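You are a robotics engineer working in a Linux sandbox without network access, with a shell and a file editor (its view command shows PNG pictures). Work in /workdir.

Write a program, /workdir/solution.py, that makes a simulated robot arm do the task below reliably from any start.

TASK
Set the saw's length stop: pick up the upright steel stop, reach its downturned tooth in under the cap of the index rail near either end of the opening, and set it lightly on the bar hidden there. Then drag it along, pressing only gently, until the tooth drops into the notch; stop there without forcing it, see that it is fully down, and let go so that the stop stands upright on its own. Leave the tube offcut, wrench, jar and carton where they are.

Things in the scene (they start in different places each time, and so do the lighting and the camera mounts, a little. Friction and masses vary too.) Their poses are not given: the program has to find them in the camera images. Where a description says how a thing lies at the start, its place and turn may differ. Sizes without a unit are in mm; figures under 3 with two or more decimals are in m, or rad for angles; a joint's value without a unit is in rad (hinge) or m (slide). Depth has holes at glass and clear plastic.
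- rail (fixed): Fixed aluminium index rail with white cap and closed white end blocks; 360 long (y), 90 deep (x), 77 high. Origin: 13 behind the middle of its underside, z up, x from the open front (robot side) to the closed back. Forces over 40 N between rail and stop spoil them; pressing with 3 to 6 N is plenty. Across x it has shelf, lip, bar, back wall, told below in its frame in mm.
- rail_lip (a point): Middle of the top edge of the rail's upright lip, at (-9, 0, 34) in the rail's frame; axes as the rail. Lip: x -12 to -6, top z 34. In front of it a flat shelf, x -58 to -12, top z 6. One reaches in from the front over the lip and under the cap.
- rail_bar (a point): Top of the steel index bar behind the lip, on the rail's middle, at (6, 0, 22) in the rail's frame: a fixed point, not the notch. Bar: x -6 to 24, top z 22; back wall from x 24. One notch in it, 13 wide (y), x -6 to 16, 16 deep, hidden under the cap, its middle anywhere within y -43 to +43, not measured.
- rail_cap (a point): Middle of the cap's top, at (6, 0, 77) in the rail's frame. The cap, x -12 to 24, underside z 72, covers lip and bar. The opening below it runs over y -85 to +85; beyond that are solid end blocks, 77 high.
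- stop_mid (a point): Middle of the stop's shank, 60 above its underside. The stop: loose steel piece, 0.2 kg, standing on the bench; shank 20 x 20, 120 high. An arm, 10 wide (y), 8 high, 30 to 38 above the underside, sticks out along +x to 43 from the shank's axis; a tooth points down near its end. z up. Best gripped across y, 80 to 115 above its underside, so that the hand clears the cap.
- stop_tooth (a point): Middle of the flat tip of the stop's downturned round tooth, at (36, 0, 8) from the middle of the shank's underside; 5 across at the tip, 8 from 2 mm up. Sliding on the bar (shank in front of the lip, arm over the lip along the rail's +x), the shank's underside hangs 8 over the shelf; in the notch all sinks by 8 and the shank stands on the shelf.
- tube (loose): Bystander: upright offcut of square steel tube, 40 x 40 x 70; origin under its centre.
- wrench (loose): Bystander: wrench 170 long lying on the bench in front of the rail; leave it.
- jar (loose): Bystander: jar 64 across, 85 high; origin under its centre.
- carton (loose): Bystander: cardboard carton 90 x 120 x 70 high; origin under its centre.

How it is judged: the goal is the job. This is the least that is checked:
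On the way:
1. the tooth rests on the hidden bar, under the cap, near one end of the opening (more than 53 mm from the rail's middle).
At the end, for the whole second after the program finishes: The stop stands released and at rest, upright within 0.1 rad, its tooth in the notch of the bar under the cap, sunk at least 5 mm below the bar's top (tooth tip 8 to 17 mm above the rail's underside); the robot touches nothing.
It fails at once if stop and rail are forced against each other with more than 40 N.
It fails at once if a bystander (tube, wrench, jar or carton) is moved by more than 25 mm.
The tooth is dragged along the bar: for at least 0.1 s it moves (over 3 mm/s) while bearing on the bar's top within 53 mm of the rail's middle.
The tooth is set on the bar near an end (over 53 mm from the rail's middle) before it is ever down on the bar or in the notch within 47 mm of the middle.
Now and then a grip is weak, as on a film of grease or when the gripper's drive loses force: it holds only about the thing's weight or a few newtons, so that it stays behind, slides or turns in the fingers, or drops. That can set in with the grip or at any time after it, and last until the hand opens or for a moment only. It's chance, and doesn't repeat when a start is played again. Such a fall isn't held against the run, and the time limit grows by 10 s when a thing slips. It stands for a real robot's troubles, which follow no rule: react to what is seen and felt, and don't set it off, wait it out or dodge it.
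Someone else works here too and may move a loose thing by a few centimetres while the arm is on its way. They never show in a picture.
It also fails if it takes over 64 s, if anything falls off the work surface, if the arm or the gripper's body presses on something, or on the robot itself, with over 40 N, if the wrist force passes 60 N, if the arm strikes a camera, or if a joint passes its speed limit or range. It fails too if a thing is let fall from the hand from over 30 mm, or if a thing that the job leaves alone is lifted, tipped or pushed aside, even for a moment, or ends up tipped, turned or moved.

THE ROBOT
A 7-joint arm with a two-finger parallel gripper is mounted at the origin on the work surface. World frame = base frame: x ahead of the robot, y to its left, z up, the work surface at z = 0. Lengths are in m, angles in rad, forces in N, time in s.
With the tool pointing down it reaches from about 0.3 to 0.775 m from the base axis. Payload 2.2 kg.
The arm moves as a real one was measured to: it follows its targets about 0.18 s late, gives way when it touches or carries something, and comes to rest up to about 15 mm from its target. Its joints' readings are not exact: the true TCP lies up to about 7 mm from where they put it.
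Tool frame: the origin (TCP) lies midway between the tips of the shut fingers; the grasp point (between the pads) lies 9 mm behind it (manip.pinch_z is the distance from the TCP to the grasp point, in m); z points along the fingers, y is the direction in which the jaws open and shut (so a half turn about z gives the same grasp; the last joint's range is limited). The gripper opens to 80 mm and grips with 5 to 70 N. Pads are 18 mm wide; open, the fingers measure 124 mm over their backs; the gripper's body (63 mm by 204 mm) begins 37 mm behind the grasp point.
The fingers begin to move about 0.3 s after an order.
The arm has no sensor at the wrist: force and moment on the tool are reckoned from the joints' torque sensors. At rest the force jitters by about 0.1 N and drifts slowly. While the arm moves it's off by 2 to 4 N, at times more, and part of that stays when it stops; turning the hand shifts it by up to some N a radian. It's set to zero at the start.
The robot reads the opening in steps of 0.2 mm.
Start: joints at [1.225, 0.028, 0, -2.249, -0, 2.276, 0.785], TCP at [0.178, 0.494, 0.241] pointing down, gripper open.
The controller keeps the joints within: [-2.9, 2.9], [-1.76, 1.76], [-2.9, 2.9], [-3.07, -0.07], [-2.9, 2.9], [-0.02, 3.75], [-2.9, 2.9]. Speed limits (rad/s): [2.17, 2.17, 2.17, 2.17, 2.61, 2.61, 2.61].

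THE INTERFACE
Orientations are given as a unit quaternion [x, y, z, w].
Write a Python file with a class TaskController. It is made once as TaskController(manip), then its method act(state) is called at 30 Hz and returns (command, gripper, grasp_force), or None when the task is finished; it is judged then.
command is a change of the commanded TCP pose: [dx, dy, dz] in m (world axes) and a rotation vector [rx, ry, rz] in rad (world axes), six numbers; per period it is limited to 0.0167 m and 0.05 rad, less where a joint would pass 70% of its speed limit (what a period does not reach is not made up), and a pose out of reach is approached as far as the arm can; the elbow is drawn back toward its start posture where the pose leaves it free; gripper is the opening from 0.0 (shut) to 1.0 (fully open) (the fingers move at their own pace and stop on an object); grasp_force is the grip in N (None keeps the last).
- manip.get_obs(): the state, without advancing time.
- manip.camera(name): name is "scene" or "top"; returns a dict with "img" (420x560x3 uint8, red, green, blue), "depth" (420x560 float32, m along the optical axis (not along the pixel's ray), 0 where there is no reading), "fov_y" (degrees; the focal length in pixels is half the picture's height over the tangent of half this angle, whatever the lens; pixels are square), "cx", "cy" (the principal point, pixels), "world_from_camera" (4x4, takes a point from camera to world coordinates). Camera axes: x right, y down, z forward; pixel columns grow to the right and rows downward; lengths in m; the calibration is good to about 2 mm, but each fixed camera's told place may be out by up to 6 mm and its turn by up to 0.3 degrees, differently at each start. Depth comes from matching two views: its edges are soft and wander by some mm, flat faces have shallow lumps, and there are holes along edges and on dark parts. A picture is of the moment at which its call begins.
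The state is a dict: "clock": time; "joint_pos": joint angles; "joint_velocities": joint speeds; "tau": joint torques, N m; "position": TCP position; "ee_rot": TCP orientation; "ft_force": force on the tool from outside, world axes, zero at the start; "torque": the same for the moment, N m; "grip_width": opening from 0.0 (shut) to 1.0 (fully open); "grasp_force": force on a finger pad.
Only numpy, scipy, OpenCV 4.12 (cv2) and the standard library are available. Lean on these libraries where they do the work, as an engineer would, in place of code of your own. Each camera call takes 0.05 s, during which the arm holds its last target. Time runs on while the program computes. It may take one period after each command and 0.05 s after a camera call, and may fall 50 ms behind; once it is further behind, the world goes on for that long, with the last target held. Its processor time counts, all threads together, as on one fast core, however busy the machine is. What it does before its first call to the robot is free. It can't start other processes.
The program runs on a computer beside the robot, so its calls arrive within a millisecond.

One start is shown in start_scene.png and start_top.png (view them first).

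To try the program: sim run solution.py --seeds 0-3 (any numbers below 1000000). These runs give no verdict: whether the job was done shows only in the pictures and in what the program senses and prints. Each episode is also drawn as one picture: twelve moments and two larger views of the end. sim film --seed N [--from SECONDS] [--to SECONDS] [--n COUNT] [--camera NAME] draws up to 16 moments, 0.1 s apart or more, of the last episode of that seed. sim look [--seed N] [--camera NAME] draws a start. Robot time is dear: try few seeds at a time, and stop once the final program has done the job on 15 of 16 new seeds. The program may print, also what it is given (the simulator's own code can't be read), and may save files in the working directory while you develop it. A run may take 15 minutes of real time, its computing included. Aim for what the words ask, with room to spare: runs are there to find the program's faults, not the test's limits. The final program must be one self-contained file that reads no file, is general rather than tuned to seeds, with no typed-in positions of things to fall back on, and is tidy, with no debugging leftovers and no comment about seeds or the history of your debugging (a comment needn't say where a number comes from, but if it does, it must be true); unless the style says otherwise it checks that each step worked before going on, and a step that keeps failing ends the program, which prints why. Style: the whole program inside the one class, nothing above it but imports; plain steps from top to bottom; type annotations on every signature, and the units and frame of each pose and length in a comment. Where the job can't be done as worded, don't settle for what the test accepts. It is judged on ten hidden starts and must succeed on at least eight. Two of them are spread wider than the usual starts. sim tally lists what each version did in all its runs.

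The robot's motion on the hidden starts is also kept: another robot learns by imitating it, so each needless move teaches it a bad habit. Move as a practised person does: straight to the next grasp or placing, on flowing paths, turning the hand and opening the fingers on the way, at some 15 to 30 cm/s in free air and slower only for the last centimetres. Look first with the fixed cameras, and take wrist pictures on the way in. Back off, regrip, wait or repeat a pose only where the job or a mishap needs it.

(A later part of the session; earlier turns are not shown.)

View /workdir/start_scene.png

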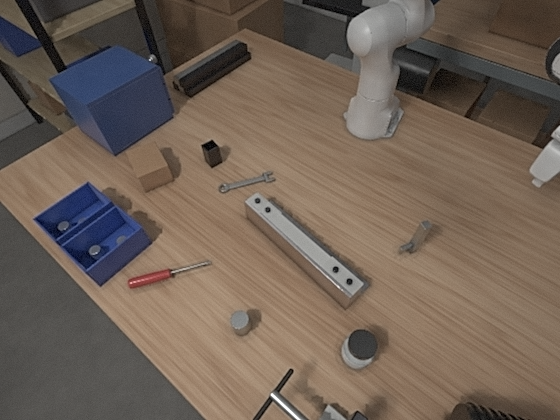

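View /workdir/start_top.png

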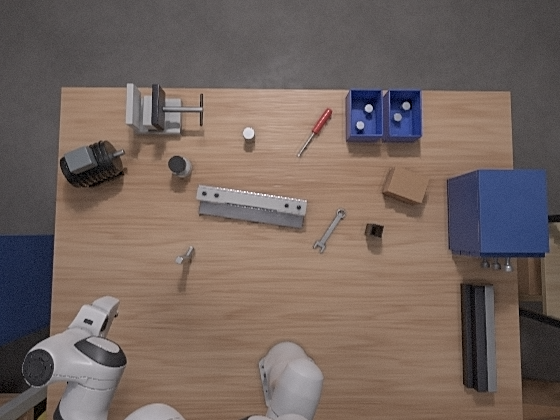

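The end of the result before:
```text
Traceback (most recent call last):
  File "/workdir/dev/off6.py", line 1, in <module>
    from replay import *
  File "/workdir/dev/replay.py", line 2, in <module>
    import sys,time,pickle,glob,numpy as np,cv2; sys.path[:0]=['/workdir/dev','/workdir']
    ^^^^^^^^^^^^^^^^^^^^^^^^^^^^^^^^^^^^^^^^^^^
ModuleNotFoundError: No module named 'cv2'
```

```bash
cd /workdir && echo "PP=$PYTHONPATH"; python3 dev/off6.py
```

```text
[575.6 43.5 0.0 | 0.0 0.0 -0.8] d (0.8 3.1 0.0) [428.9 -234.5 0.0 | 0.0 0.0 87.8] [0.51, 0.17] turns 0.31 -1.55 q7 -1.30 0.66 pen -0.0 bow 0 0.031
[652.1 110.2 0.0 | 0.0 0.0 -0.1] d (1.8 -0.9 0.0) [413.6 276.1 0.0 | 0.0 0.0 143.6] [0.48, 0.16] turns 1.28 -2.51 q7 -1.16 0.88 pen -0.0 bow 0 0.031
[626.5 -29.7 0.0 | 0.0 0.0 -6.1] d (-0.9 4.1 0.0) [510.3 -182.1 0.0 | 0.0 0.0 -22.4] [0.47, 0.12] turns -1.62 0.28 q7 0.66 0.56 pen 0.0 bow 0 0.031
[663.3 -1.1 0.0 | 0.0 0.0 7.4] d (-0.8 -8.6 0.0) [439.8 -138.7 0.0 | 0.0 0.0 -87.6] [0.48, 0.09] turns -2.75 1.66 q7 1.99 0.45 pen 0.0 bow 0 0.031
[550.2 84.2 0.0 | 0.0 0.0 -6.6] d (-3.0 0.6 0.0) [470.1 -173.6 0.0 | 0.0 0.0 148.6] [0.54, 0.12] turns -1.77 3.57 q7 0.88 -2.22 pen 0.0 bow 25 0.031
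[536.1 -16.8 0.0 | 0.0 0.0 -5.9] d (-3.5 -5.0 0.0) [454.8 282.5 0.0 | 0.0 0.0 -164.3] [0.58, 0.11] turns -0.95 2.76 q7 1.00 -2.18 pen 0.0 bow 0 0.031
[663.6 131.4 0.0 | 0.0 0.0 0.1] d (-5.8 -4.5 0.0) [377.7 330.0 0.0 | 0.0 0.0 -108.0] [0.41, 0.09] turns 0.03 1.89 q7 0.22 -2.07 pen 0.0 bow 0 0.031
[670.7 71.0 0.0 | 0.0 0.0 9.8] d (-4.5 5.6 0.0) [356.1 -234.0 0.0 | 0.0 0.0 -115.9] [0.09, 0.46] turns -3.25 2.19 q7 2.28 0.59 pen 0.0 bow 0 0.031
[630.9 61.1 0.0 | 0.0 0.0 1.5] d (3.2 5.2 0.0) [399.5 256.9 0.0 | 0.0 0.0 99.7] [0.49, 0.11] turns 0.52 -1.71 q7 -0.39 0.81 pen 0.0 bow 0 0.031
[615.7 -7.0 0.0 | 0.0 0.0 8.4] d (2.2 -2.7 0.0) [563.2 279.2 0.0 | 0.0 0.0 111.2] [0.46, 0.11] turns 0.72 -1.79 q7 -0.79 0.55 pen 0.0 bow 25 0.031
[578.1 24.3 0.0 | 0.0 0.0 -6.4] d (-2.1 -1.9 0.0) [448.2 197.4 0.0 | 0.0 0.0 45.6] [0.5, 0.1] turns -0.43 -0.91 q7 0.37 0.97 pen 0.0 bow 0 0.031
[580.7 50.7 0.0 | 0.0 0.0 3.2] d (-5.2 6.1 0.0) [491.4 -378.0 0.0 | 0.0 0.0 89.9] [0.51, 0.15] turns 0.34 -1.51 q7 -1.81 0.54 pen 0.0 bow 0 0.031
[634.1 -84.7 0.0 | 0.0 0.0 -3.1] d (-7.5 3.7 0.0) [456.8 170.5 0.0 | 0.0 0.0 140.4] [0.55, 0.12] turns 1.23 -2.51 q7 -1.34 0.58 pen 0.0 bow 0 0.031
[611.5 6.7 0.0 | 0.0 0.0 -3.0] d (-3.7 -4.0 0.0) [555.9 -359.1 0.0 | 0.0 0.0 86.0] [0.52, 0.14] turns 0.28 -1.55 q7 -1.66 0.44 pen 0.0 bow 0 0.101
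[667.7 31.7 0.0 | 0.0 0.0 3.1] d (-1.6 -0.4 0.0) [364.5 -390.3 0.0 | 0.0 0.0 83.1] [0.48, 0.08] turns 0.23 -1.40 q7 -1.78 0.49 pen 0.0 bow 0 0.031
[684.1 56.8 0.0 | 0.0 0.0 -2.0] d (-4.1 3.8 0.0) [370.8 418.8 0.0 | 0.0 0.0 -164.1] [0.47, 0.09] turns -0.95 2.83 q7 1.30 -2.11 pen 0.0 bow 0 0.031
[611.4 19.9 0.0 | 0.0 0.0 -7.5] d (-0.3 -5.7 0.0) [433.0 -261.5 0.0 | 0.0 0.0 -103.1] [0.56, 0.1] turns -3.02 1.67 q7 1.93 0.80 pen 0.0 bow 0 0.031
[567.9 -38.1 0.0 | 0.0 0.0 -3.6] d (2.5 10.2 0.0) [421.7 -360.2 0.0 | 0.0 0.0 104.0] [0.55, 0.17] turns 0.59 -1.88 q7 -2.03 0.51 pen 0.0 bow 0 0.031
[616.7 17.3 0.0 | 0.0 0.0 4.2] d (3.0 7.4 0.0) [310.4 -286.7 0.0 | 0.0 0.0 -8.5] [0.16, 0.51] turns -1.37 0.22 q7 0.32 0.51 pen 0.0 bow 0 0.031
[660.8 2.4 0.0 | 0.0 0.0 -9.9] d (8.6 -3.1 0.0) [543.1 255.5 0.0 | 0.0 0.0 137.3] [0.53, 0.07] turns 1.17 -2.57 q7 -1.26 0.85 pen 0.0 bow 0 0.031
[576.8 -79.9 0.0 | 0.0 0.0 1.5] d (-0.2 -3.2 0.0) [400.1 -291.5 0.0 | 0.0 0.0 -132.7] [0.54, 0.1] turns -0.40 2.34 q7 -0.77 -2.80 pen 4.7 bow 0 0.031
[591.3 -11.1 0.0 | 0.0 0.0 4.8] d (7.5 -0.4 0.0) [340.8 309.4 0.0 | 0.0 0.0 -131.6] [0.45, 0.06] turns -0.38 2.38 q7 0.68 -2.43 pen 0.0 bow 0 0.031
[564.0 118.1 0.0 | 0.0 0.0 5.0] d (-6.6 7.4 0.0) [490.1 -158.0 0.0 | 0.0 0.0 -17.2] [0.53, 0.18] turns -1.52 0.39 q7 0.65 0.72 pen -0.0 bow 0 0.031
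[555.3 -86.5 0.0 | 0.0 0.0 -1.9] d (-5.9 0.8 0.0) [317.7 -334.8 0.0 | 0.0 0.0 119.5] [0.14, 0.48] turns -2.28 4.17 q7 1.00 -2.67 pen 0.0 bow 0 0.031
[567.6 82.6 0.0 | 0.0 0.0 7.9] d (-2.5 0.1 0.0) [427.0 -242.8 0.0 | 0.0 0.0 104.1] [0.54, 0.16] turns 0.59 -1.68 q7 -1.62 0.57 pen -0.0 bow 0 0.031
[654.8 -80.6 0.0 | 0.0 0.0 6.6] d (6.2 -6.5 0.0) [402.3 333.9 0.0 | 0.0 0.0 -127.4] [0.55, 0.08] turns -0.31 2.34 q7 0.52 -2.61 pen 0.0 bow 0 0.031
[638.2 20.6 0.0 | 0.0 0.0 -7.3] d (5.4 7.2 0.0) [419.2 343.5 0.0 | 0.0 0.0 150.9] [0.51, 0.08] turns 1.41 -2.76 q7 -1.20 0.88 pen 0.0 bow 0 0.031
[541.1 49.7 0.0 | 0.0 0.0 5.7] d (-2.1 3.3 0.0) [359.0 334.1 0.0 | 0.0 0.0 -126.7] [0.53, 0.11] turns -0.29 2.31 q7 0.59 -2.27 pen -0.0 bow 0 0.031
[615.9 -36.3 0.0 | 0.0 0.0 9.2] d (-2.6 -0.9 0.0) [377.8 185.1 0.0 | 0.0 0.0 42.7] [0.56, 0.08] turns -0.48 -0.58 q7 0.55 0.48 pen 0.0 bow 0 0.031
[615.3 -9.2 0.0 | 0.0 0.0 -7.7] d (1.3 1.6 0.0) [387.9 387.8 0.0 | 0.0 0.0 2.8] [0.64, 0.08] turns -1.18 -0.18 q7 1.47 0.91 pen 0.0 bow 0 0.031
[520.8 -51.8 0.0 | 0.0 0.0 2.2] d (-7.3 -0.4 0.0) [413.9 -348.5 0.0 | 0.0 0.0 -113.1] [0.49, 0.16] turns -0.06 2.01 q7 -1.37 -2.77 pen 1.7 bow 0 0.031
[638.9 -90.2 0.0 | 0.0 0.0 8.2] d (1.7 -4.7 0.0) [572.2 222.0 0.0 | 0.0 0.0 -118.1] [0.48, 0.08] turns -0.15 2.20 q7 -0.06 -2.66 pen 0.0 bow 25 0.031
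[580.4 21.6 0.0 | 0.0 0.0 -4.1] d (-3.6 -3.8 0.0) [447.9 -235.2 0.0 | 0.0 0.0 -77.7] [0.44, 0.13] turns -2.58 1.28 q7 1.54 0.71 pen -0.0 bow 0 0.031
[623.5 -89.6 0.0 | 0.0 0.0 -9.6] d (1.1 6.8 0.0) [421.9 -156.0 0.0 | 0.0 0.0 81.2] [0.52, 0.11] turns 0.19 -1.58 q7 -0.90 0.43 pen 0.0 bow 0 0.031
[658.3 -71.3 0.0 | 0.0 0.0 1.8] d (9.3 7.3 0.0) [412.1 -230.1 0.0 | 0.0 0.0 -119.0] [0.49, 0.12] turns -3.30 2.11 q7 2.31 0.47 pen 0.0 bow 0 0.031
[619.5 -138.6 0.0 | 0.0 0.0 10.1] d (2.9 3.9 0.0) [483.3 -219.3 0.0 | 0.0 0.0 -158.7] [0.48, 0.13] turns -0.85 -3.34 q7 -0.20 2.97 pen 21.6 bow 0 0.031
```

```bash
cd /workdir && cat > dev/q7.py <<'EOF'
from replay import *
import os
for f in sorted(glob.glob('data/run_*.pkl'),key=os.path.getmtime):
    d=pickle.load(open(f,'rb')); L=d['log']
    if not L or 'tag' not in L[0]: continue
    out=[]
    for tag in ('close','reach_in','drag'):
        S=[l for l in L if l['tag']==tag]
        if not S: continue
        l=S[0] if tag!='drag' else S[-1]; q=l['joint_pos']; p=l['position']
        from scipy.spatial.transform import Rotation as R
        M=R.from_quat(l['ee_rot']).as_matrix(); yaw=np.arctan2(M[1,0],M[0,0])
        a=(q[6]-(np.arctan2(p[1],p[0])-yaw)+np.pi/4+np.pi/2)%np.pi-np.pi/2
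        out.append('%s q3 %.2f q7 %.2f off %.2f'%(tag,q[2],q[6],a))
    print(f[9:-4],' | '.join(out))
EOF
python3 dev/q7.py; cat dev/replay.py
```

```text
581_-8 close q3 -0.14 q7 -0.87 off 1.53 | reach_in q3 -0.35 q7 0.73 off 1.46 | drag q3 -0.04 q7 0.91 off 1.55
638_119 close q3 -0.44 q7 0.46 off 1.42 | reach_in q3 0.05 q7 0.69 off -1.55 | drag q3 0.02 q7 1.07 off -1.57
653_54 close q3 -0.14 q7 0.03 off 1.53 | reach_in q3 -0.26 q7 0.67 off 1.48 | drag q3 -0.02 q7 0.76 off 1.56
625_102 close q3 -0.13 q7 0.36 off 1.54 | reach_in q3 -0.25 q7 0.73 off 1.48 | drag q3 -0.01 q7 0.88 off -1.57
664_-61 close q3 -0.16 q7 -0.77 off 1.52 | reach_in q3 -0.11 q7 -1.94 off 1.53 | drag q3 -0.00 q7 -2.56 off -1.56
552_85 close q3 -0.45 q7 -1.15 off 1.45 | reach_in q3 -0.03 q7 0.35 off 1.56 | drag q3 0.02 q7 1.19 off 1.54
676_110 close q3 -0.36 q7 1.64 off 1.43 | reach_in q3 0.10 q7 0.95 off -1.53 | drag q3 -0.01 q7 1.07 off -1.56
587_-15 close q3 -0.22 q7 -0.14 off 1.49 | reach_in q3 -0.29 q7 0.66 off 1.50 | drag q3 0.00 q7 -2.39 off 1.57
572_-116 close q3 -0.14 q7 -0.60 off 1.52 | reach_in q3 -0.38 q7 0.56 off 1.47 | drag q3 -0.03 q7 0.37 off -1.55
537_108 close q3 -0.37 q7 0.68 off 1.41 | reach_in q3 0.08 q7 0.99 off -1.56 | drag q3 0.05 q7 1.13 off -1.55
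589_-23 close q3 -0.16 q7 0.52 off 1.56 | reach_in q3 -0.23 q7 0.73 off 1.52 | drag q3 -0.04 q7 0.73 off 1.55
655_32 close q3 -0.32 q7 -0.00 off 1.42 | reach_in q3 0.26 q7 -2.18 off -1.46 | drag q3 0.03 q7 -2.11 off 1.56
544_57 close q3 -0.21 q7 -1.16 off 1.51 | reach_in q3 -0.25 q7 0.89 off 1.51 | drag q3 -0.05 q7 1.04 off 1.54
530_75 close q3 -0.40 q7 0.50 off 1.40 | reach_in q3 0.24 q7 -2.02 off -1.54 | drag q3 0.05 q7 -1.80 off 1.51
528_42 close q3 -0.31 q7 1.41 off 1.42 | reach_in q3 0.07 q7 0.86 off -1.57 | drag q3 0.04 q7 0.97 off -1.56
import os; os.environ['OMP_NUM_THREADS']='1'; os.environ['OPENBLAS_NUM_THREADS']='1'
import sys,time,pickle,glob,numpy as np,cv2; sys.path[:0]=['/workdir/dev','/workdir']
import solution
from logged import fmt
from itertools import product
cv2.setNumThreads(1); np.set_printoptions(suppress=True,precision=2,linewidth=160)
class M:
    pinch_z=.0088
    def __init__(s,d): s.d=d; s.i=0
    def camera(s,n):
        while s.d['pics'][s.i][1]!=n: s.i+=1
        s.i+=1; return s.d['pics'][s.i-1][3]
    def get_obs(s): return s.d['pics'][min(s.i,len(s.d['pics'])-1)][2]
def open_run(f):
    d=pickle.load(open(f,'rb')); m=M(d); c=solution.TaskController(m); c.state=m.get_obs(); c.survey(); return d,m,c
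def draw(c,view,poses,k=6,h=30,cols=((0,255,0),(0,0,255),(255,0,0))):
    u,v=np.clip(np.round(c.project(view,c.apply(poses[0],np.array([0.01,0,.05])))),h,[560-h,420-h]).astype(int)
    im0=cv2.resize(np.clip(view['image'][v-h:v+h,u-h:u+h,::-1]*1.3,0,255).astype(np.uint8),None,fx=k,fy=k,interpolation=cv2.INTER_CUBIC); im=im0.copy()
    for T,col in zip(poses,cols):
      for lo,hi in c.STOP:
        C=np.array([[(lo,hi)[(i>>a)&1][a] for a in range(3)] for i in range(8)]); uv=(c.project(view,c.apply(T,C))-[u-h,v-h]+.5)*k-.5
        for i in range(8):
            for a in range(3):
                if not (i>>a)&1: cv2.line(im,tuple((uv[i]*16).astype(int)),tuple((uv[i|1<<a]*16).astype(int)),col,1,cv2.LINE_AA,4)
    return cv2.addWeighted(im,.55,im0,.45,0)
def grid(ims,n,fn):
    ims=list(ims)+[ims[0]*0]*(-len(ims)%n); cv2.imwrite(fn,np.vstack([np.hstack(ims[i:i+n]) for i in range(0,len(ims),n)]))
```

```bash
cd /workdir && cp solution.py dev/solution_v2.py && PYTHONPATH=dev:$PYTHONPATH python3 - <<'EOF'
from ed import Ed
e=Ed()
e.between('''        self.side = 1.0 if self.in_rail_frame(stop[:3, 3])[1] > 0 else -1.0
''','''        self.held, self.opening = np.linalg.inv(grip), 0.8
''','''        grip = self.choose_grip(stop)
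''')
e.rep('''    def approach(self, stop''','''    def choose_grip(self, stop: np.ndarray) -> np.ndarray:
        """Settles on the nearer end of the opening and returns the hand's pose (stop frame) that suits the whole way."""
        self.side = 1.0 if self.in_rail_frame(stop[:3, 3])[1] > 0 else -1.0
        tcp = [0, 0, self.GRIP_HEIGHT - self.manip.pinch_z]  # m, stop frame
        grips = [self.pose(tcp, half_turn) for half_turn in ([np.pi, 0, 0], [0, np.pi, 0])]
        for self.skew in (0.0, -0.1, -0.2, -0.3):
            ends = [self.stop_at([self.TRACK_X, self.side * y, self.ENTRY_Z]) for y in (self.START_Y, -self.NOTCH_Y)]
            efforts = [self.effort([place @ grip for place in (stop, *ends)]) for grip in grips]
            if min(efforts) < self.STRAINED:
                return grips[np.argmin(efforts)]
        raise RuntimeError("the arm cannot bring the stop from where it stands to the rail")

    def approach(self, stop''')
e.rep('''        self.rail = np.eye(4)  # pose of the rail
''','''        self.skew = 0.0  # rad, turn of the stop from square to the rail, if the wrist's range calls for one
        self.rail = np.eye(4)  # pose of the rail
''')
e.rep('''    GRIP_FORCE = 70.0''','''    STRAINED = 100.0  # s, the least effort of a way that takes a joint close to its limit

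    GRIP_FORCE = 70.0''')
e.rep('''                                effort=least_time + 100 * max(0.15 - margin, 0)))
            if margin > 0.15 or abs(short) < 0.5:''','''                                effort=least_time + self.STRAINED * (margin < 0.08) * (1.08 - margin)))
            if margin > 0.08 or abs(short) < 0.5:''')
e.rep('''        if not options or min(option[0] for option in options) > 20:''','''        if not options or min(option[0] for option in options) > self.STRAINED - 5:''')
e.rep('''    def stop_at(self, tooth: Sequence[float], lean: float = 0.0, turn: float = 0.0) -> np.ndarray:
        """The stop's pose with its tip at `tooth` (m, rail frame), leaning back or turned from square (rad)."""
        return self.rail @ self.pose(tooth, [0, -lean, turn]) @ self.pose(-self.TOOTH)''','''    def stop_at(self, tooth: Sequence[float]) -> np.ndarray:
        """The upright stop's pose with its arm toward the rail's back and its tip at `tooth` (m, rail frame)."""
        return self.rail @ self.pose(tooth, self.skew * self.UP) @ self.pose(-self.TOOTH)''')
e.rep('''        turned = self.stop_at([self.TRACK_X + 0.003, y, z - 0.006], 0.0, 0.3 * self.side)
''','''        self.skew = 0.3 * self.side if self.state["joint_pos"][6] > -2.3 else -0.3
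        turned = self.stop_at([self.TRACK_X + 0.003, y, z - 0.006])
''')
e.save()
EOF
cat > dev/off7.py <<'EOF'
from replay import *
d=pickle.load(open(sorted(glob.glob('data/s/*'))[0],'rb')); m=M(d); c=solution.TaskController(m); c.state=m.get_obs(); c.start_servo()
rng=np.random.default_rng(1); from collections import Counter
for wide in (1,1.4):
    C=Counter(); T=[]
    for i in range(300):
        c.rail=c.pose([.605+rng.uniform(-.085,.085)*wide,rng.uniform(-.14,.14)*wide,0],[0,0,rng.uniform(-.18,.18)*wide])
        while True:
            p=[rng.uniform(.3,.58),rng.choice([-1,1])*rng.uniform(.13,.42),0]
            if .38<np.hypot(*p[:2])<.67 and (c.in_rail_frame(np.array(p))[0]<-.12 or abs(c.in_rail_frame(np.array(p))[1])>.25): break
        s=c.pose(p,[0,0,rng.uniform(-np.pi,np.pi)]); t=time.process_time()
        try: c.choose_grip(s); C[c.skew]+=1
        except RuntimeError: C['no']+=1; print(fmt(c.rail),fmt(s))
        T.append(time.process_time()-t)
    print(wide,C,np.percentile(T,[50,90,100]))
EOF
python3 dev/off7.py
```

```text
1 Counter({0.0: 300}) [0.02 0.03 0.04]
1.4 Counter({0.0: 299, -0.3: 1}) [0.02 0.03 0.1 ]
```

```bash
cd /workdir && sed -i "s/'turns %.2f/'skew',c.skew,'turns %.2f/" dev/off6.py && python3 dev/off6.py | awk '{ if ($0 ~ /-2\.[5-9][0-9] pen/ || $0 !~ /skew 0.0/ || $0 ~ / 2\.[5-9][0-9] .* pen/ ) print NR, $0}'
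```

```text
6 [536.1 -16.8 0.0 | 0.0 0.0 -5.9] d (-3.5 -5.0 0.0) [454.8 282.5 0.0 | 0.0 0.0 -164.3] [0.58, 0.11] skew 0.0 turns -0.95 2.76 q7 1.00 -2.18 pen 0.0 bow 0 0.031
16 [684.1 56.8 0.0 | 0.0 0.0 -2.0] d (-4.1 3.8 0.0) [370.8 418.8 0.0 | 0.0 0.0 -164.1] [0.47, 0.09] skew 0.0 turns -0.95 2.83 q7 1.30 -2.11 pen 0.0 bow 0 0.031
21 [576.8 -79.9 0.0 | 0.0 0.0 1.5] d (-0.2 -3.2 0.0) [400.1 -291.5 0.0 | 0.0 0.0 -132.7] [0.54, 0.1] skew 0.0 turns -0.40 2.34 q7 -0.77 -2.80 pen 0.0 bow 0 0.031
24 [555.3 -86.5 0.0 | 0.0 0.0 -1.9] d (-5.9 0.8 0.0) [317.7 -334.8 0.0 | 0.0 0.0 119.5] [0.14, 0.48] skew 0.0 turns -2.28 4.17 q7 1.00 -2.67 pen 0.0 bow 0 0.031
26 [654.8 -80.6 0.0 | 0.0 0.0 6.6] d (6.2 -6.5 0.0) [402.3 333.9 0.0 | 0.0 0.0 -127.4] [0.55, 0.08] skew 0.0 turns -0.31 2.34 q7 0.52 -2.61 pen 0.0 bow 0 0.031
31 [520.8 -51.8 0.0 | 0.0 0.0 2.2] d (-7.3 -0.4 0.0) [413.9 -348.5 0.0 | 0.0 0.0 -113.1] [0.49, 0.16] skew 0.0 turns -0.06 2.01 q7 -1.37 -2.77 pen 0.0 bow 0 0.031
32 [638.9 -90.2 0.0 | 0.0 0.0 8.2] d (1.7 -4.7 0.0) [572.2 222.0 0.0 | 0.0 0.0 -118.1] [0.48, 0.08] skew 0.0 turns -0.15 2.20 q7 -0.06 -2.66 pen 0.0 bow 25 0.031
36 [619.5 -138.6 0.0 | 0.0 0.0 10.1] d (2.9 3.9 0.0) [483.3 -219.3 0.0 | 0.0 0.0 -158.7] [0.48, 0.13] skew -0.1 turns -0.85 2.85 q7 -0.20 -2.90 pen 107.5 bow 0 0.031
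```

```bash
cd /workdir && PYTHONPATH=dev:$PYTHONPATH python3 - <<'EOF'
from replay import *
d=pickle.load(open(sorted(glob.glob('data/s/*'))[23],'rb')); m=M(d); c=solution.TaskController(m); c.state=m.get_obs(); V=c.survey(); s=c.find_stop(V); c.start_servo()
f=c.stroke
def g(*a):
    r=f(*a); print('turn %.2f t %.2f eff %.2f'%(r['turn'],r['least_time'],r['effort']),r['joints']); return r
c.stroke=g; c.choose_grip(s)
EOF
```

```text
turn 0.86 t 4.44 eff 4.44 [-0.06  0.2  -0.77 -2.65  0.37  2.78 -2.47]
turn -2.12 t 2.12 eff 2.12 [ 0.41  0.23 -0.68 -2.45  0.3   2.59  0.29]
turn 0.00 t 0.23 eff 0.23 [ 0.54  0.15 -0.57 -2.53  0.2   2.63  0.61]
turn -2.28 t 2.20 eff 2.20 [-0.21  0.2  -0.62 -2.61  0.32  2.77  0.73]
turn 4.17 t 3.20 eff 3.20 [-0.49  0.21  0.18 -2.4  -0.07  2.59 -2.58]
turn 0.00 t 0.18 eff 0.18 [-0.32  0.16  0.24 -2.48 -0.07  2.62 -2.34]
```

```bash
cd /workdir && PYTHONPATH=dev:$PYTHONPATH python3 - <<'EOF'
from replay import *
d=pickle.load(open(sorted(glob.glob('data/s/*'))[23],'rb')); m=M(d); c=solution.TaskController(m); c.state=m.get_obs(); V=c.survey(); s=c.find_stop(V); c.start_servo()
f=c.jacobian
def g(q):
    print(q); return f(q)
c.jacobian=g; c.effort([s@c.pose([0,0,.083],[np.pi,0,0])])
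EOF
```

```text
[ 1.22  0.03  0.   -2.25 -0.    2.28  0.79]
[ 1.17 -0.01 -0.05 -2.32  0.    2.31  0.64]
[ 1.12 -0.04 -0.1  -2.38 -0.    2.34  0.49]
[ 1.07 -0.06 -0.15 -2.43 -0.01  2.37  0.34]
[ 1.02 -0.08 -0.19 -2.48 -0.01  2.4   0.2 ]
[ 0.96 -0.09 -0.24 -2.52 -0.02  2.43  0.06]
[ 0.91 -0.1  -0.29 -2.56 -0.04  2.46 -0.08]
[ 0.85 -0.11 -0.34 -2.6  -0.05  2.49 -0.22]
[ 0.79 -0.12 -0.39 -2.63 -0.06  2.52 -0.36]
[ 0.73 -0.12 -0.43 -2.67 -0.08  2.55 -0.5 ]
[ 0.67 -0.13 -0.48 -2.7  -0.1   2.58 -0.65]
[ 0.6  -0.13 -0.54 -2.73 -0.12  2.61 -0.8 ]
[ 0.52 -0.12 -0.59 -2.75 -0.13  2.64 -0.96]
[ 0.45 -0.11 -0.65 -2.77 -0.14  2.67 -1.13]
[ 0.37 -0.09 -0.71 -2.78 -0.14  2.7  -1.32]
[ 0.3  -0.05 -0.78 -2.77 -0.1   2.73 -1.54]
[ 0.23  0.01 -0.83 -2.76 -0.02  2.76 -1.8 ]
[ 0.13  0.1  -0.85 -2.72  0.15  2.78 -2.12]
```

```bash
cd /workdir && PYTHONPATH=dev:$PYTHONPATH python3 - <<'EOF'
from ed import Ed
e=Ed()
e.rep('''            options.append(dict(stroke, joints=path[-1], least_time=least_time,
                                effort=least_time + self.STRAINED * (margin < 0.08) * (1.08 - margin)))
''','''            effort = least_time + 0.7 * angle + 10 * max(0.25 - margin, 0) + self.STRAINED * (margin < 0.08)
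            options.append(dict(stroke, joints=path[-1], least_time=least_time, effort=effort))
''')
e.rep('''        """About the seconds needed to go through the hand poses `goals`, and far more near the joints' limits."""''',
'''        """A cost for going through the hand poses `goals`: the time, the turning and the nearness of joint limits."""''')
e.rep('''    STRAINED = 100.0  # s, the least effort of a way that takes a joint close to its limit
''','''    STRAINED = 100.0  # added to the effort of a way that takes a joint too close to its limit
''')
e.rep('''JOINT_SPEED = 0.55 * np.array([2.17, 2.17, 2.17, 2.17, 2.61, 2.61, 2.61])  # rad/s, as planned at most

''','''JOINT_SPEED = 0.55 * np.array([2.17, 2.17, 2.17, 2.17, 2.61, 2.61, 2.61])  # rad/s, as planned at most
''')
e.rep('''self.effort([grip, placed]) - 3 * slant,''','''self.effort([grip, placed]) + 4 * (0.6 - slant),''')
e.rep('> self.STRAINED - 5:','> self.STRAINED:')
e.rep('''            ends = [self.stop_at([self.TRACK_X, self.side * y, self.ENTRY_Z]) for y in (self.START_Y, -self.NOTCH_Y)]
            efforts = [self.effort([place @ grip for place in (stop, *ends)]) for grip in grips]
''','''            front = self.stop_at([self.FRONT_X, self.side * self.START_Y, self.ENTRY_Z])
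            far_end = self.stop_at([self.TRACK_X, -self.side * self.NOTCH_Y, self.BAR_Z])
            efforts = [self.effort([place @ grip for place in (stop, front, far_end)]) for grip in grips]
''')
e.rep("min(misfit for _, misfit in fits) > 0.45","min(misfit for _, misfit in fits) > 0.35")
e.save()
EOF
python3 dev/off6.py | sed 's/ d ([^)]*)//' | cat -n; python3 dev/off7.py; cat dev/off4.py; grep -n "found\|misfit" dev/off4.py
```

```text
     1	[575.6 43.5 0.0 | 0.0 0.0 -0.8] [428.9 -234.5 0.0 | 0.0 0.0 87.8] [0.51, 0.17] skew 0.0 turns 0.31 -1.55 q7 -1.30 0.66 pen 1.3 bow 0 0.031
     2	[652.1 110.2 0.0 | 0.0 0.0 -0.1] [413.6 276.1 0.0 | 0.0 0.0 143.6] [0.48, 0.16] skew 0.0 turns 1.28 -2.51 q7 -1.16 0.88 pen 2.7 bow 0 0.031
     3	[626.5 -29.7 0.0 | 0.0 0.0 -6.1] [510.3 -182.1 0.0 | 0.0 0.0 -22.4] [0.47, 0.12] skew 0.0 turns -1.62 0.28 q7 0.66 0.56 pen 1.3 bow 0 0.031
     4	[663.3 -1.1 0.0 | 0.0 0.0 7.4] [439.8 -138.7 0.0 | 0.0 0.0 -87.6] [0.48, 0.09] skew 0.0 turns 0.39 1.66 q7 -1.09 -2.76 pen 2.5 bow 0 0.031
     5	[550.2 84.2 0.0 | 0.0 0.0 -6.6] [470.1 -173.6 0.0 | 0.0 0.0 148.6] [0.54, 0.12] skew 0.0 turns -1.77 3.57 q7 0.88 -2.22 pen 3.7 bow 25 0.031
     6	[536.1 -16.8 0.0 | 0.0 0.0 -5.9] [454.8 282.5 0.0 | 0.0 0.0 -164.3] [0.58, 0.11] skew 0.0 turns -0.95 2.76 q7 1.00 -2.18 pen 2.6 bow 0 0.031
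     7	[663.6 131.4 0.0 | 0.0 0.0 0.1] [377.7 330.0 0.0 | 0.0 0.0 -108.0] [0.41, 0.09] skew 0.0 turns 0.03 1.89 q7 0.22 -2.07 pen 1.3 bow 0 0.031
     8	[670.7 71.0 0.0 | 0.0 0.0 9.8] [356.1 -234.0 0.0 | 0.0 0.0 -115.9] [0.09, 0.46] skew 0.0 turns -0.11 2.19 q7 -0.73 -2.60 pen 1.6 bow 0 0.031
     9	[630.9 61.1 0.0 | 0.0 0.0 1.5] [399.5 256.9 0.0 | 0.0 0.0 99.7] [0.49, 0.11] skew 0.0 turns 0.52 -1.71 q7 -0.39 0.81 pen 1.6 bow 0 0.031
    10	[615.7 -7.0 0.0 | 0.0 0.0 8.4] [563.2 279.2 0.0 | 0.0 0.0 111.2] [0.46, 0.11] skew 0.0 turns 0.72 -1.79 q7 -0.79 0.55 pen 1.8 bow 25 0.031
    11	[578.1 24.3 0.0 | 0.0 0.0 -6.4] [448.2 197.4 0.0 | 0.0 0.0 45.6] [0.5, 0.1] skew 0.0 turns -0.43 -0.91 q7 0.37 0.97 pen 0.9 bow 0 0.031
    12	[580.7 50.7 0.0 | 0.0 0.0 3.2] [491.4 -378.0 0.0 | 0.0 0.0 89.9] [0.51, 0.15] skew 0.0 turns 0.34 -1.51 q7 -1.81 0.54 pen 1.3 bow 0 0.031
    13	[634.1 -84.7 0.0 | 0.0 0.0 -3.1] [456.8 170.5 0.0 | 0.0 0.0 140.4] [0.55, 0.12] skew 0.0 turns 1.23 -2.51 q7 -1.34 0.58 pen 2.6 bow 0 0.031
    14	[611.5 6.7 0.0 | 0.0 0.0 -3.0] [555.9 -359.1 0.0 | 0.0 0.0 86.0] [0.52, 0.14] skew 0.0 turns 0.28 -1.55 q7 -1.66 0.44 pen 1.3 bow 0 0.101
    15	[667.7 31.7 0.0 | 0.0 0.0 3.1] [364.5 -390.3 0.0 | 0.0 0.0 83.1] [0.48, 0.08] skew 0.0 turns 0.23 -1.40 q7 -1.78 0.49 pen 1.1 bow 0 0.031
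    16	[684.1 56.8 0.0 | 0.0 0.0 -2.0] [370.8 418.8 0.0 | 0.0 0.0 -164.1] [0.47, 0.09] skew 0.0 turns -0.95 2.83 q7 1.30 -2.11 pen 2.6 bow 0 0.031
    17	[611.4 19.9 0.0 | 0.0 0.0 -7.5] [433.0 -261.5 0.0 | 0.0 0.0 -103.1] [0.56, 0.1] skew 0.0 turns 0.12 1.67 q7 -1.22 -2.38 pen 1.3 bow 0 0.031
    18	[567.9 -38.1 0.0 | 0.0 0.0 -3.6] [421.7 -360.2 0.0 | 0.0 0.0 104.0] [0.55, 0.17] skew 0.0 turns 0.59 -1.88 q7 -2.03 0.51 pen 1.7 bow 0 0.031
    19	[616.7 17.3 0.0 | 0.0 0.0 4.2] [310.4 -286.7 0.0 | 0.0 0.0 -8.5] [0.16, 0.51] skew 0.0 turns -1.37 0.22 q7 0.32 0.51 pen 1.2 bow 0 0.031
    20	[660.8 2.4 0.0 | 0.0 0.0 -9.9] [543.1 255.5 0.0 | 0.0 0.0 137.3] [0.53, 0.07] skew 0.0 turns 1.17 -2.57 q7 -1.26 0.85 pen 2.6 bow 0 0.031
    21	[576.8 -79.9 0.0 | 0.0 0.0 1.5] [400.1 -291.5 0.0 | 0.0 0.0 -132.7] [0.54, 0.1] skew 0.0 turns -0.40 2.34 q7 -0.77 -2.80 pen 3.4 bow 0 0.031
    22	[591.3 -11.1 0.0 | 0.0 0.0 4.8] [340.8 309.4 0.0 | 0.0 0.0 -131.6] [0.45, 0.06] skew 0.0 turns -0.38 2.38 q7 0.68 -2.43 pen 1.9 bow 0 0.031
    23	[564.0 118.1 0.0 | 0.0 0.0 5.0] [490.1 -158.0 0.0 | 0.0 0.0 -17.2] [0.53, 0.18] skew 0.0 turns -1.52 0.39 q7 0.65 0.72 pen 1.3 bow 0 0.031
    24	[555.3 -86.5 0.0 | 0.0 0.0 -1.9] [317.7 -334.8 0.0 | 0.0 0.0 119.5] [0.14, 0.48] skew 0.0 turns 0.86 -2.12 q7 -2.01 0.36 pen 2.1 bow 0 0.031
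    25	[567.6 82.6 0.0 | 0.0 0.0 7.9] [427.0 -242.8 0.0 | 0.0 0.0 104.1] [0.54, 0.16] skew 0.0 turns 0.59 -1.68 q7 -1.62 0.57 pen 1.6 bow 0 0.031
    26	[654.8 -80.6 0.0 | 0.0 0.0 6.6] [402.3 333.9 0.0 | 0.0 0.0 -127.4] [0.55, 0.08] skew 0.0 turns -0.31 2.34 q7 0.52 -2.61 pen 1.9 bow 0 0.031
    27	[638.2 20.6 0.0 | 0.0 0.0 -7.3] [419.2 343.5 0.0 | 0.0 0.0 150.9] [0.51, 0.08] skew 0.0 turns 1.41 -2.76 q7 -1.20 0.88 pen 2.9 bow 0 0.031
    28	[541.1 49.7 0.0 | 0.0 0.0 5.7] [359.0 334.1 0.0 | 0.0 0.0 -126.7] [0.53, 0.11] skew 0.0 turns -0.29 2.31 q7 0.59 -2.27 pen 1.8 bow 0 0.031
    29	[615.9 -36.3 0.0 | 0.0 0.0 9.2] [377.8 185.1 0.0 | 0.0 0.0 42.7] [0.56, 0.08] skew 0.0 turns -0.48 -0.58 q7 0.55 0.48 pen 0.7 bow 0 0.031
    30	[615.3 -9.2 0.0 | 0.0 0.0 -7.7] [387.9 387.8 0.0 | 0.0 0.0 2.8] [0.64, 0.08] skew 0.0 turns -1.18 -0.18 q7 1.47 0.91 pen 1.0 bow 0 0.031
    31	[520.8 -51.8 0.0 | 0.0 0.0 2.2] [413.9 -348.5 0.0 | 0.0 0.0 -113.1] [0.49, 0.16] skew 0.0 turns -0.06 2.01 q7 -1.37 -2.77 pen 2.6 bow 0 0.031
    32	[638.9 -90.2 0.0 | 0.0 0.0 8.2] [572.2 222.0 0.0 | 0.0 0.0 -118.1] [0.48, 0.08] skew 0.0 turns -0.15 2.20 q7 -0.06 -2.66 pen 1.8 bow 25 0.031
    33	[580.4 21.6 0.0 | 0.0 0.0 -4.1] [447.9 -235.2 0.0 | 0.0 0.0 -77.7] [0.44, 0.13] skew 0.0 turns 0.56 1.28 q7 -1.61 -2.43 pen 1.3 bow 0 0.031
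    34	[623.5 -89.6 0.0 | 0.0 0.0 -9.6] [421.9 -156.0 0.0 | 0.0 0.0 81.2] [0.52, 0.11] skew 0.0 turns 0.19 -1.58 q7 -0.90 0.43 pen 1.2 bow 0 0.031
    35	[658.3 -71.3 0.0 | 0.0 0.0 1.8] [412.1 -230.1 0.0 | 0.0 0.0 -119.0] [0.49, 0.12] skew 0.0 turns -0.16 2.11 q7 -0.78 -2.76 pen 2.6 bow 0 0.031
    36	[619.5 -138.6 0.0 | 0.0 0.0 10.1] [483.3 -219.3 0.0 | 0.0 0.0 -158.7] [0.48, 0.13] skew -0.2 turns -0.85 2.75 q7 -0.20 -2.79 pen 4.0 bow 0 0.031
1 Counter({0.0: 298, -0.1: 2}) [0.02 0.03 0.08]
[523.0 -114.9 0.0 | 0.0 0.0 13.8] [310.0 393.7 0.0 | 0.0 0.0 -83.8]
1.4 Counter({0.0: 297, -0.1: 2, 'no': 1}) [0.02 0.03 0.11]
from replay import *
d,m,c=open_run(f'data/run_{sys.argv[1]}.pkl'); m.i=0; V=c.survey(); s=c.find_stop(V); c.map_clutter(V,s)
i=[n[3] for n in d['notes'] if n[1]=='found'][1]; m.i=i-1; V=[c.look(n) for n in c.cameras]
f=c.fit_stop
def g(*a,**k):
    r=f(*a,**k); print(fmt(a[1][0]),'->',fmt(r[0]),fmt(r[1])); return r
c.fit_stop=g; s=c.find_stop(V); grid([draw(c,v,[s],h=45,k=7) for v in V],2,'pics/b.png')
3:i=[n[3] for n in d['notes'] if n[1]=='found'][1]; m.i=i-1; V=[c.look(n) for n in c.cameras]
```

```bash
cd /workdir && PYTHONPATH=dev:$PYTHONPATH python3 - <<'EOF'
from ed import Ed
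e=Ed()
e.rep('''                return grips[np.argmin(efforts)]
        raise RuntimeError("the arm cannot bring the stop from where it stands to the rail")
''','''                break
        return grips[np.argmin(efforts)]
''')
e.save()
from replay import *
fs=sorted(glob.glob('data/s/*')); ims=[]
for f in (fs[6],fs[35]):
    d=pickle.load(open(f,'rb')); m=M(d); c=solution.TaskController(m); c.state=m.get_obs(); V=c.survey()
    row=[]
    for v in V:
        im=v['image'][...,::-1].copy(); print(v['pose'][:3,3])
        for x in np.arange(.2,.91,.1):
            for y in np.arange(-.5,.51,.1):
                p=c.project(v,np.array([x,y,.08])); cv2.circle(im,tuple(p.astype(int)),2,(0,0,255) if abs(y)>.01 and abs(x-.6)>.01 else (0,255,0),-1)
        row.append(im)
    ims.append(np.hstack(row))
cv2.imwrite('pics/b.png',np.vstack(ims))
EOF
```

View /workdir/pics/b.png

```text
[0.89 0.34 0.78]
[0.41 0.03 1.21]
[0.92 0.33 0.77]
[0.41 0.02 1.23]
```

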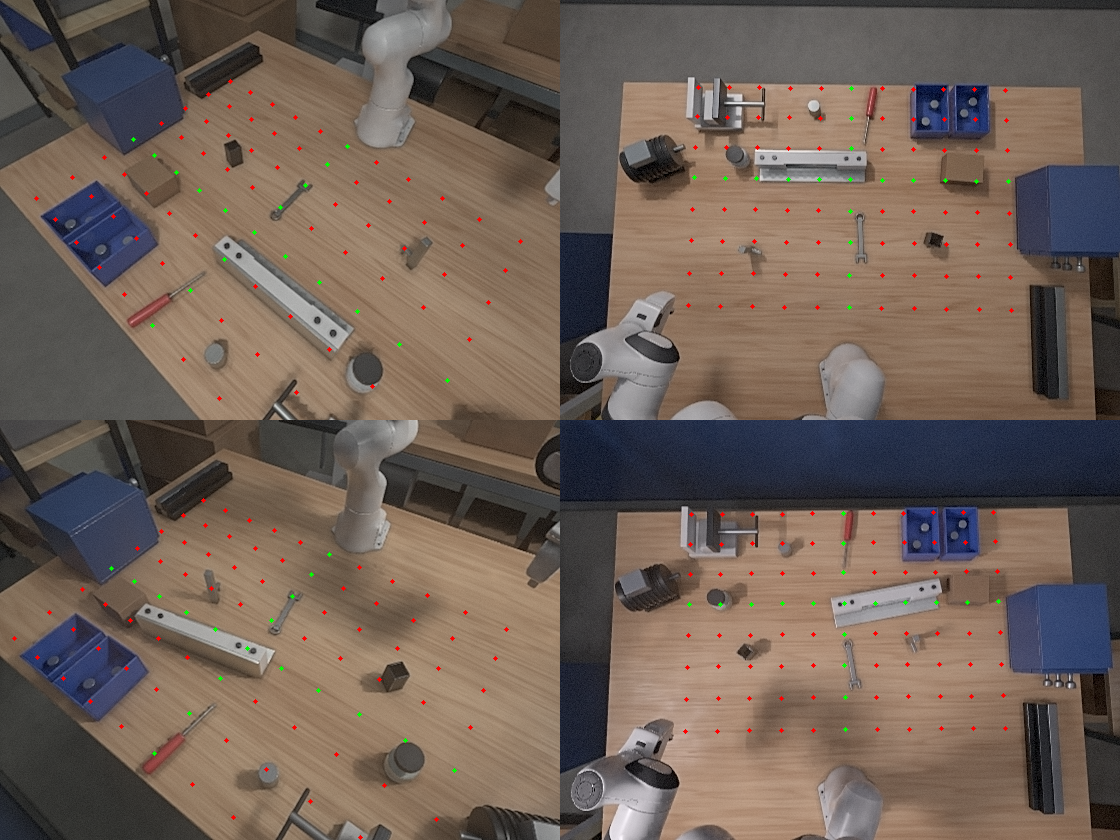

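```bash
cd /workdir && PYTHONPATH=dev:$PYTHONPATH python3 - <<'EOF'
from replay import *
from scipy import ndimage
out={'scene':[], 'top':[]}
for f in sorted(glob.glob('data/s/*')):
    d=pickle.load(open(f,'rb')); m=M(d); c=solution.TaskController(m); c.state=m.get_obs(); V=c.survey()
    for n,v in zip(out,V):
        grey = cv2.cvtColor(v["image"], cv2.COLOR_RGB2GRAY).astype(np.float32) + 1
        dark = 1 - grey / cv2.morphologyEx(grey, cv2.MORPH_CLOSE, np.ones((11, 11)))
        labels = ndimage.label(cv2.dilate(np.uint8(dark > 0.4), np.ones((2, 2))))[0]; B=ndimage.find_objects(labels)
        for p in c.project(v,c.apply(c.rail,c.SCREWS)):
            u,w=np.round(p).astype(int); i=labels[w,u]; b=B[i-1]
            out[n].append((np.count_nonzero(labels[b]==i),np.mean(abs(v['height'][b]-.078)<.012),dark[b].max(),np.linalg.norm(c.difference(c.rail,c.rail))))
for n in out: print(n,np.percentile(out[n],[0,2,50,98,100],axis=0).T)
EOF
```

```text
scene [[ 0.   27.86 39.   54.14 56.  ]
 [ 0.    0.78  1.    1.    1.  ]
 [ 0.41  0.75  0.9   0.99  1.  ]
 [ 0.    0.    0.    0.    0.  ]]
top [[18.   18.   22.   25.14 27.  ]
 [ 0.8   0.87  1.    1.    1.  ]
 [ 0.59  0.62  0.81  0.97  0.99]
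 [ 0.    0.    0.    0.    0.  ]]
```

```bash
cd /workdir && PYTHONPATH=dev:$PYTHONPATH python3 - <<'EOF'
from replay import *
from scipy import ndimage
L=[]
for f in sorted(glob.glob('data/s/*')):
    d=pickle.load(open(f,'rb')); m=M(d); c=solution.TaskController(m); c.state=m.get_obs(); V=c.survey()
    for v in V:
        grey = cv2.cvtColor(v["image"], cv2.COLOR_RGB2GRAY).astype(np.float32) + 1
        dark = 1 - grey / cv2.morphologyEx(grey, cv2.MORPH_CLOSE, np.ones((11, 11)))
        for p in c.project(v,c.apply(c.rail,c.SCREWS)):
            u,w=np.round(p).astype(int); s=np.s_[w-8:w+9,u-8:u+9]
            L.append((dark[w-1:w+2,u-1:u+2].mean(),np.vstack([v['image'][s][...,::-1],np.dstack([np.uint8(dark[s]>.4)*255]*3)])))
L.sort(key=lambda x:x[0]); print([round(float(l[0]),2) for l in L[:24]])
grid([cv2.resize(l[1],None,fx=6,fy=6,interpolation=0) for l in L[:24]],8,'pics/b.png')
EOF
```

View /workdir/pics/b.png

```text
[0.38, 0.4, 0.42, 0.45, 0.45, 0.45, 0.46, 0.46, 0.48, 0.48, 0.48, 0.49, 0.49, 0.51, 0.51, 0.52, 0.52, 0.53, 0.53, 0.53, 0.53, 0.53, 0.54, 0.54]
```

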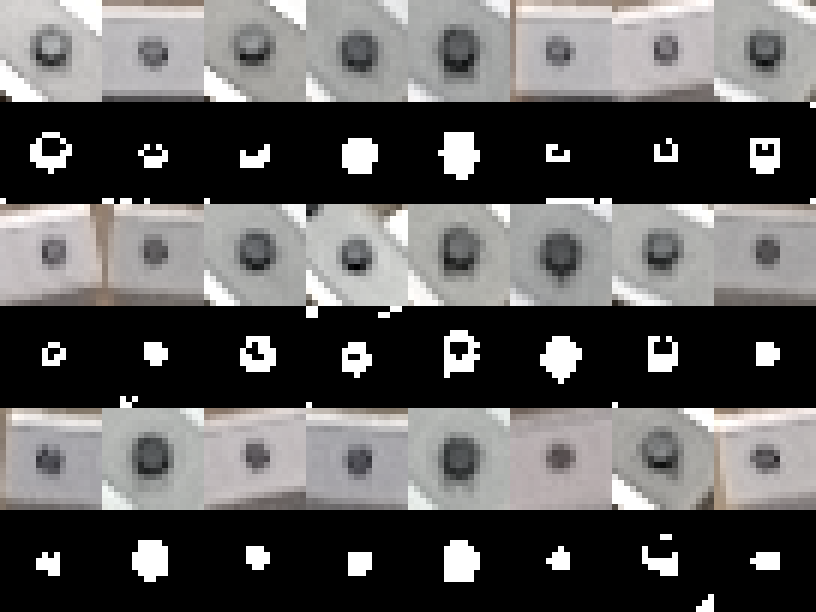

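```bash
cd /workdir && PYTHONPATH=dev:$PYTHONPATH python3 - <<'EOF'
from ed import Ed
e=Ed()
e.between('''    def find_rail(self''','''        axis = along @ heads''','''    def find_rail(self, camera: dict, shot: dict) -> np.ndarray:
        """The rail's pose from its four screw heads, whose spacing also corrects the camera's height."""
        view, eye = self.view(camera, shot), camera["pose"][:3, 3].copy()
        along = self.SCREWS[:, 1]  # m, rail frame
        rows = []
        for contrast in (0.32, 0.42, 0.22):  # glints make a head paler, shadows join it to its surroundings
            spots = self.dark_spots(view, contrast)
            for right, left in product(spots, spots):
                if left[1] > right[1] and abs(np.linalg.norm(left - right) - np.ptp(along)) < 0.008:
                    gaps, nearest = KDTree(spots).query(right + np.outer((along - along[0]) / np.ptp(along), left - right))
                    if gaps.max() < 0.004:
                        rows.append((gaps.max(), np.array(spots)[nearest]))
            if rows:
                break
        else:
            raise RuntimeError("the rail is not to be seen")
        heads = min(rows, key=lambda row: row[0])[1]
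''')
e.rep('''    def look(self, name''','''    def dark_spots(self, view: dict, contrast: float) -> list[np.ndarray]:
        """The small spots at the height of the rail's top that are darker than their surroundings by `contrast`."""
        grey = cv2.cvtColor(view["image"], cv2.COLOR_RGB2GRAY).astype(np.float32) + 1
        dark = 1 - grey / cv2.morphologyEx(grey, cv2.MORPH_CLOSE, np.ones((11, 11)))
        labels = ndimage.label(cv2.dilate(np.uint8(dark > contrast), np.ones((2, 2))))[0]
        level = abs(view["height"] - 0.078) < 0.012
        eye, spots = view["pose"][:3, 3], []
        for index, box in enumerate(ndimage.find_objects(labels), 1):
            if 8 <= np.count_nonzero(labels[box] == index) <= 120 and level[box].mean() > 0.3:
                box = tuple(slice(max(span.start - 1, 0), span.stop + 1) for span in box)
                ray = view["pose"][:3, :3] @ np.tensordot(np.clip(dark[box] - 0.2, 0, 0.35), view["rays"][box])
                spots.append(eye + ray * (self.SCREWS[0, 2] - eye[2]) / ray[2])
        return spots

    def look(self, name''')
e.save()
EOF
PYTHONPATH=dev:$PYTHONPATH python3 - <<'EOF'
from replay import *
import solution_v2
res={}
for f in sorted(glob.glob('data/s/*')):
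    d=pickle.load(open(f,'rb')); m=M(d); c=solution_v2.TaskController(m); c.survey(); ref=c.rail
    for th in (.22,.32,.42,.5):
        m=M(d); c=solution.TaskController(m); g=c.dark_spots; c.dark_spots=lambda v,k:g(v,th)
        try: c.survey(); e=c.difference(c.rail,ref); res.setdefault(th,[]).append([np.linalg.norm(e[:3])*1e3,abs(e[5])*1e3])
        except RuntimeError: res.setdefault(th,[]).append([np.nan,np.nan])
for th,r in res.items(): r=np.array(r); print(th,np.isnan(r[:,0]).sum(),np.nanmax(r,0),np.nanmedian(r,0))
EOF
```

```text
0.22 2 [0.78 1.13] [0. 0.]
0.32 0 [0.75 1.06] [0. 0.]
0.42 0 [0.41 0.61] [0. 0.]
0.5 0 [0.94 1.37] [0. 0.]
```

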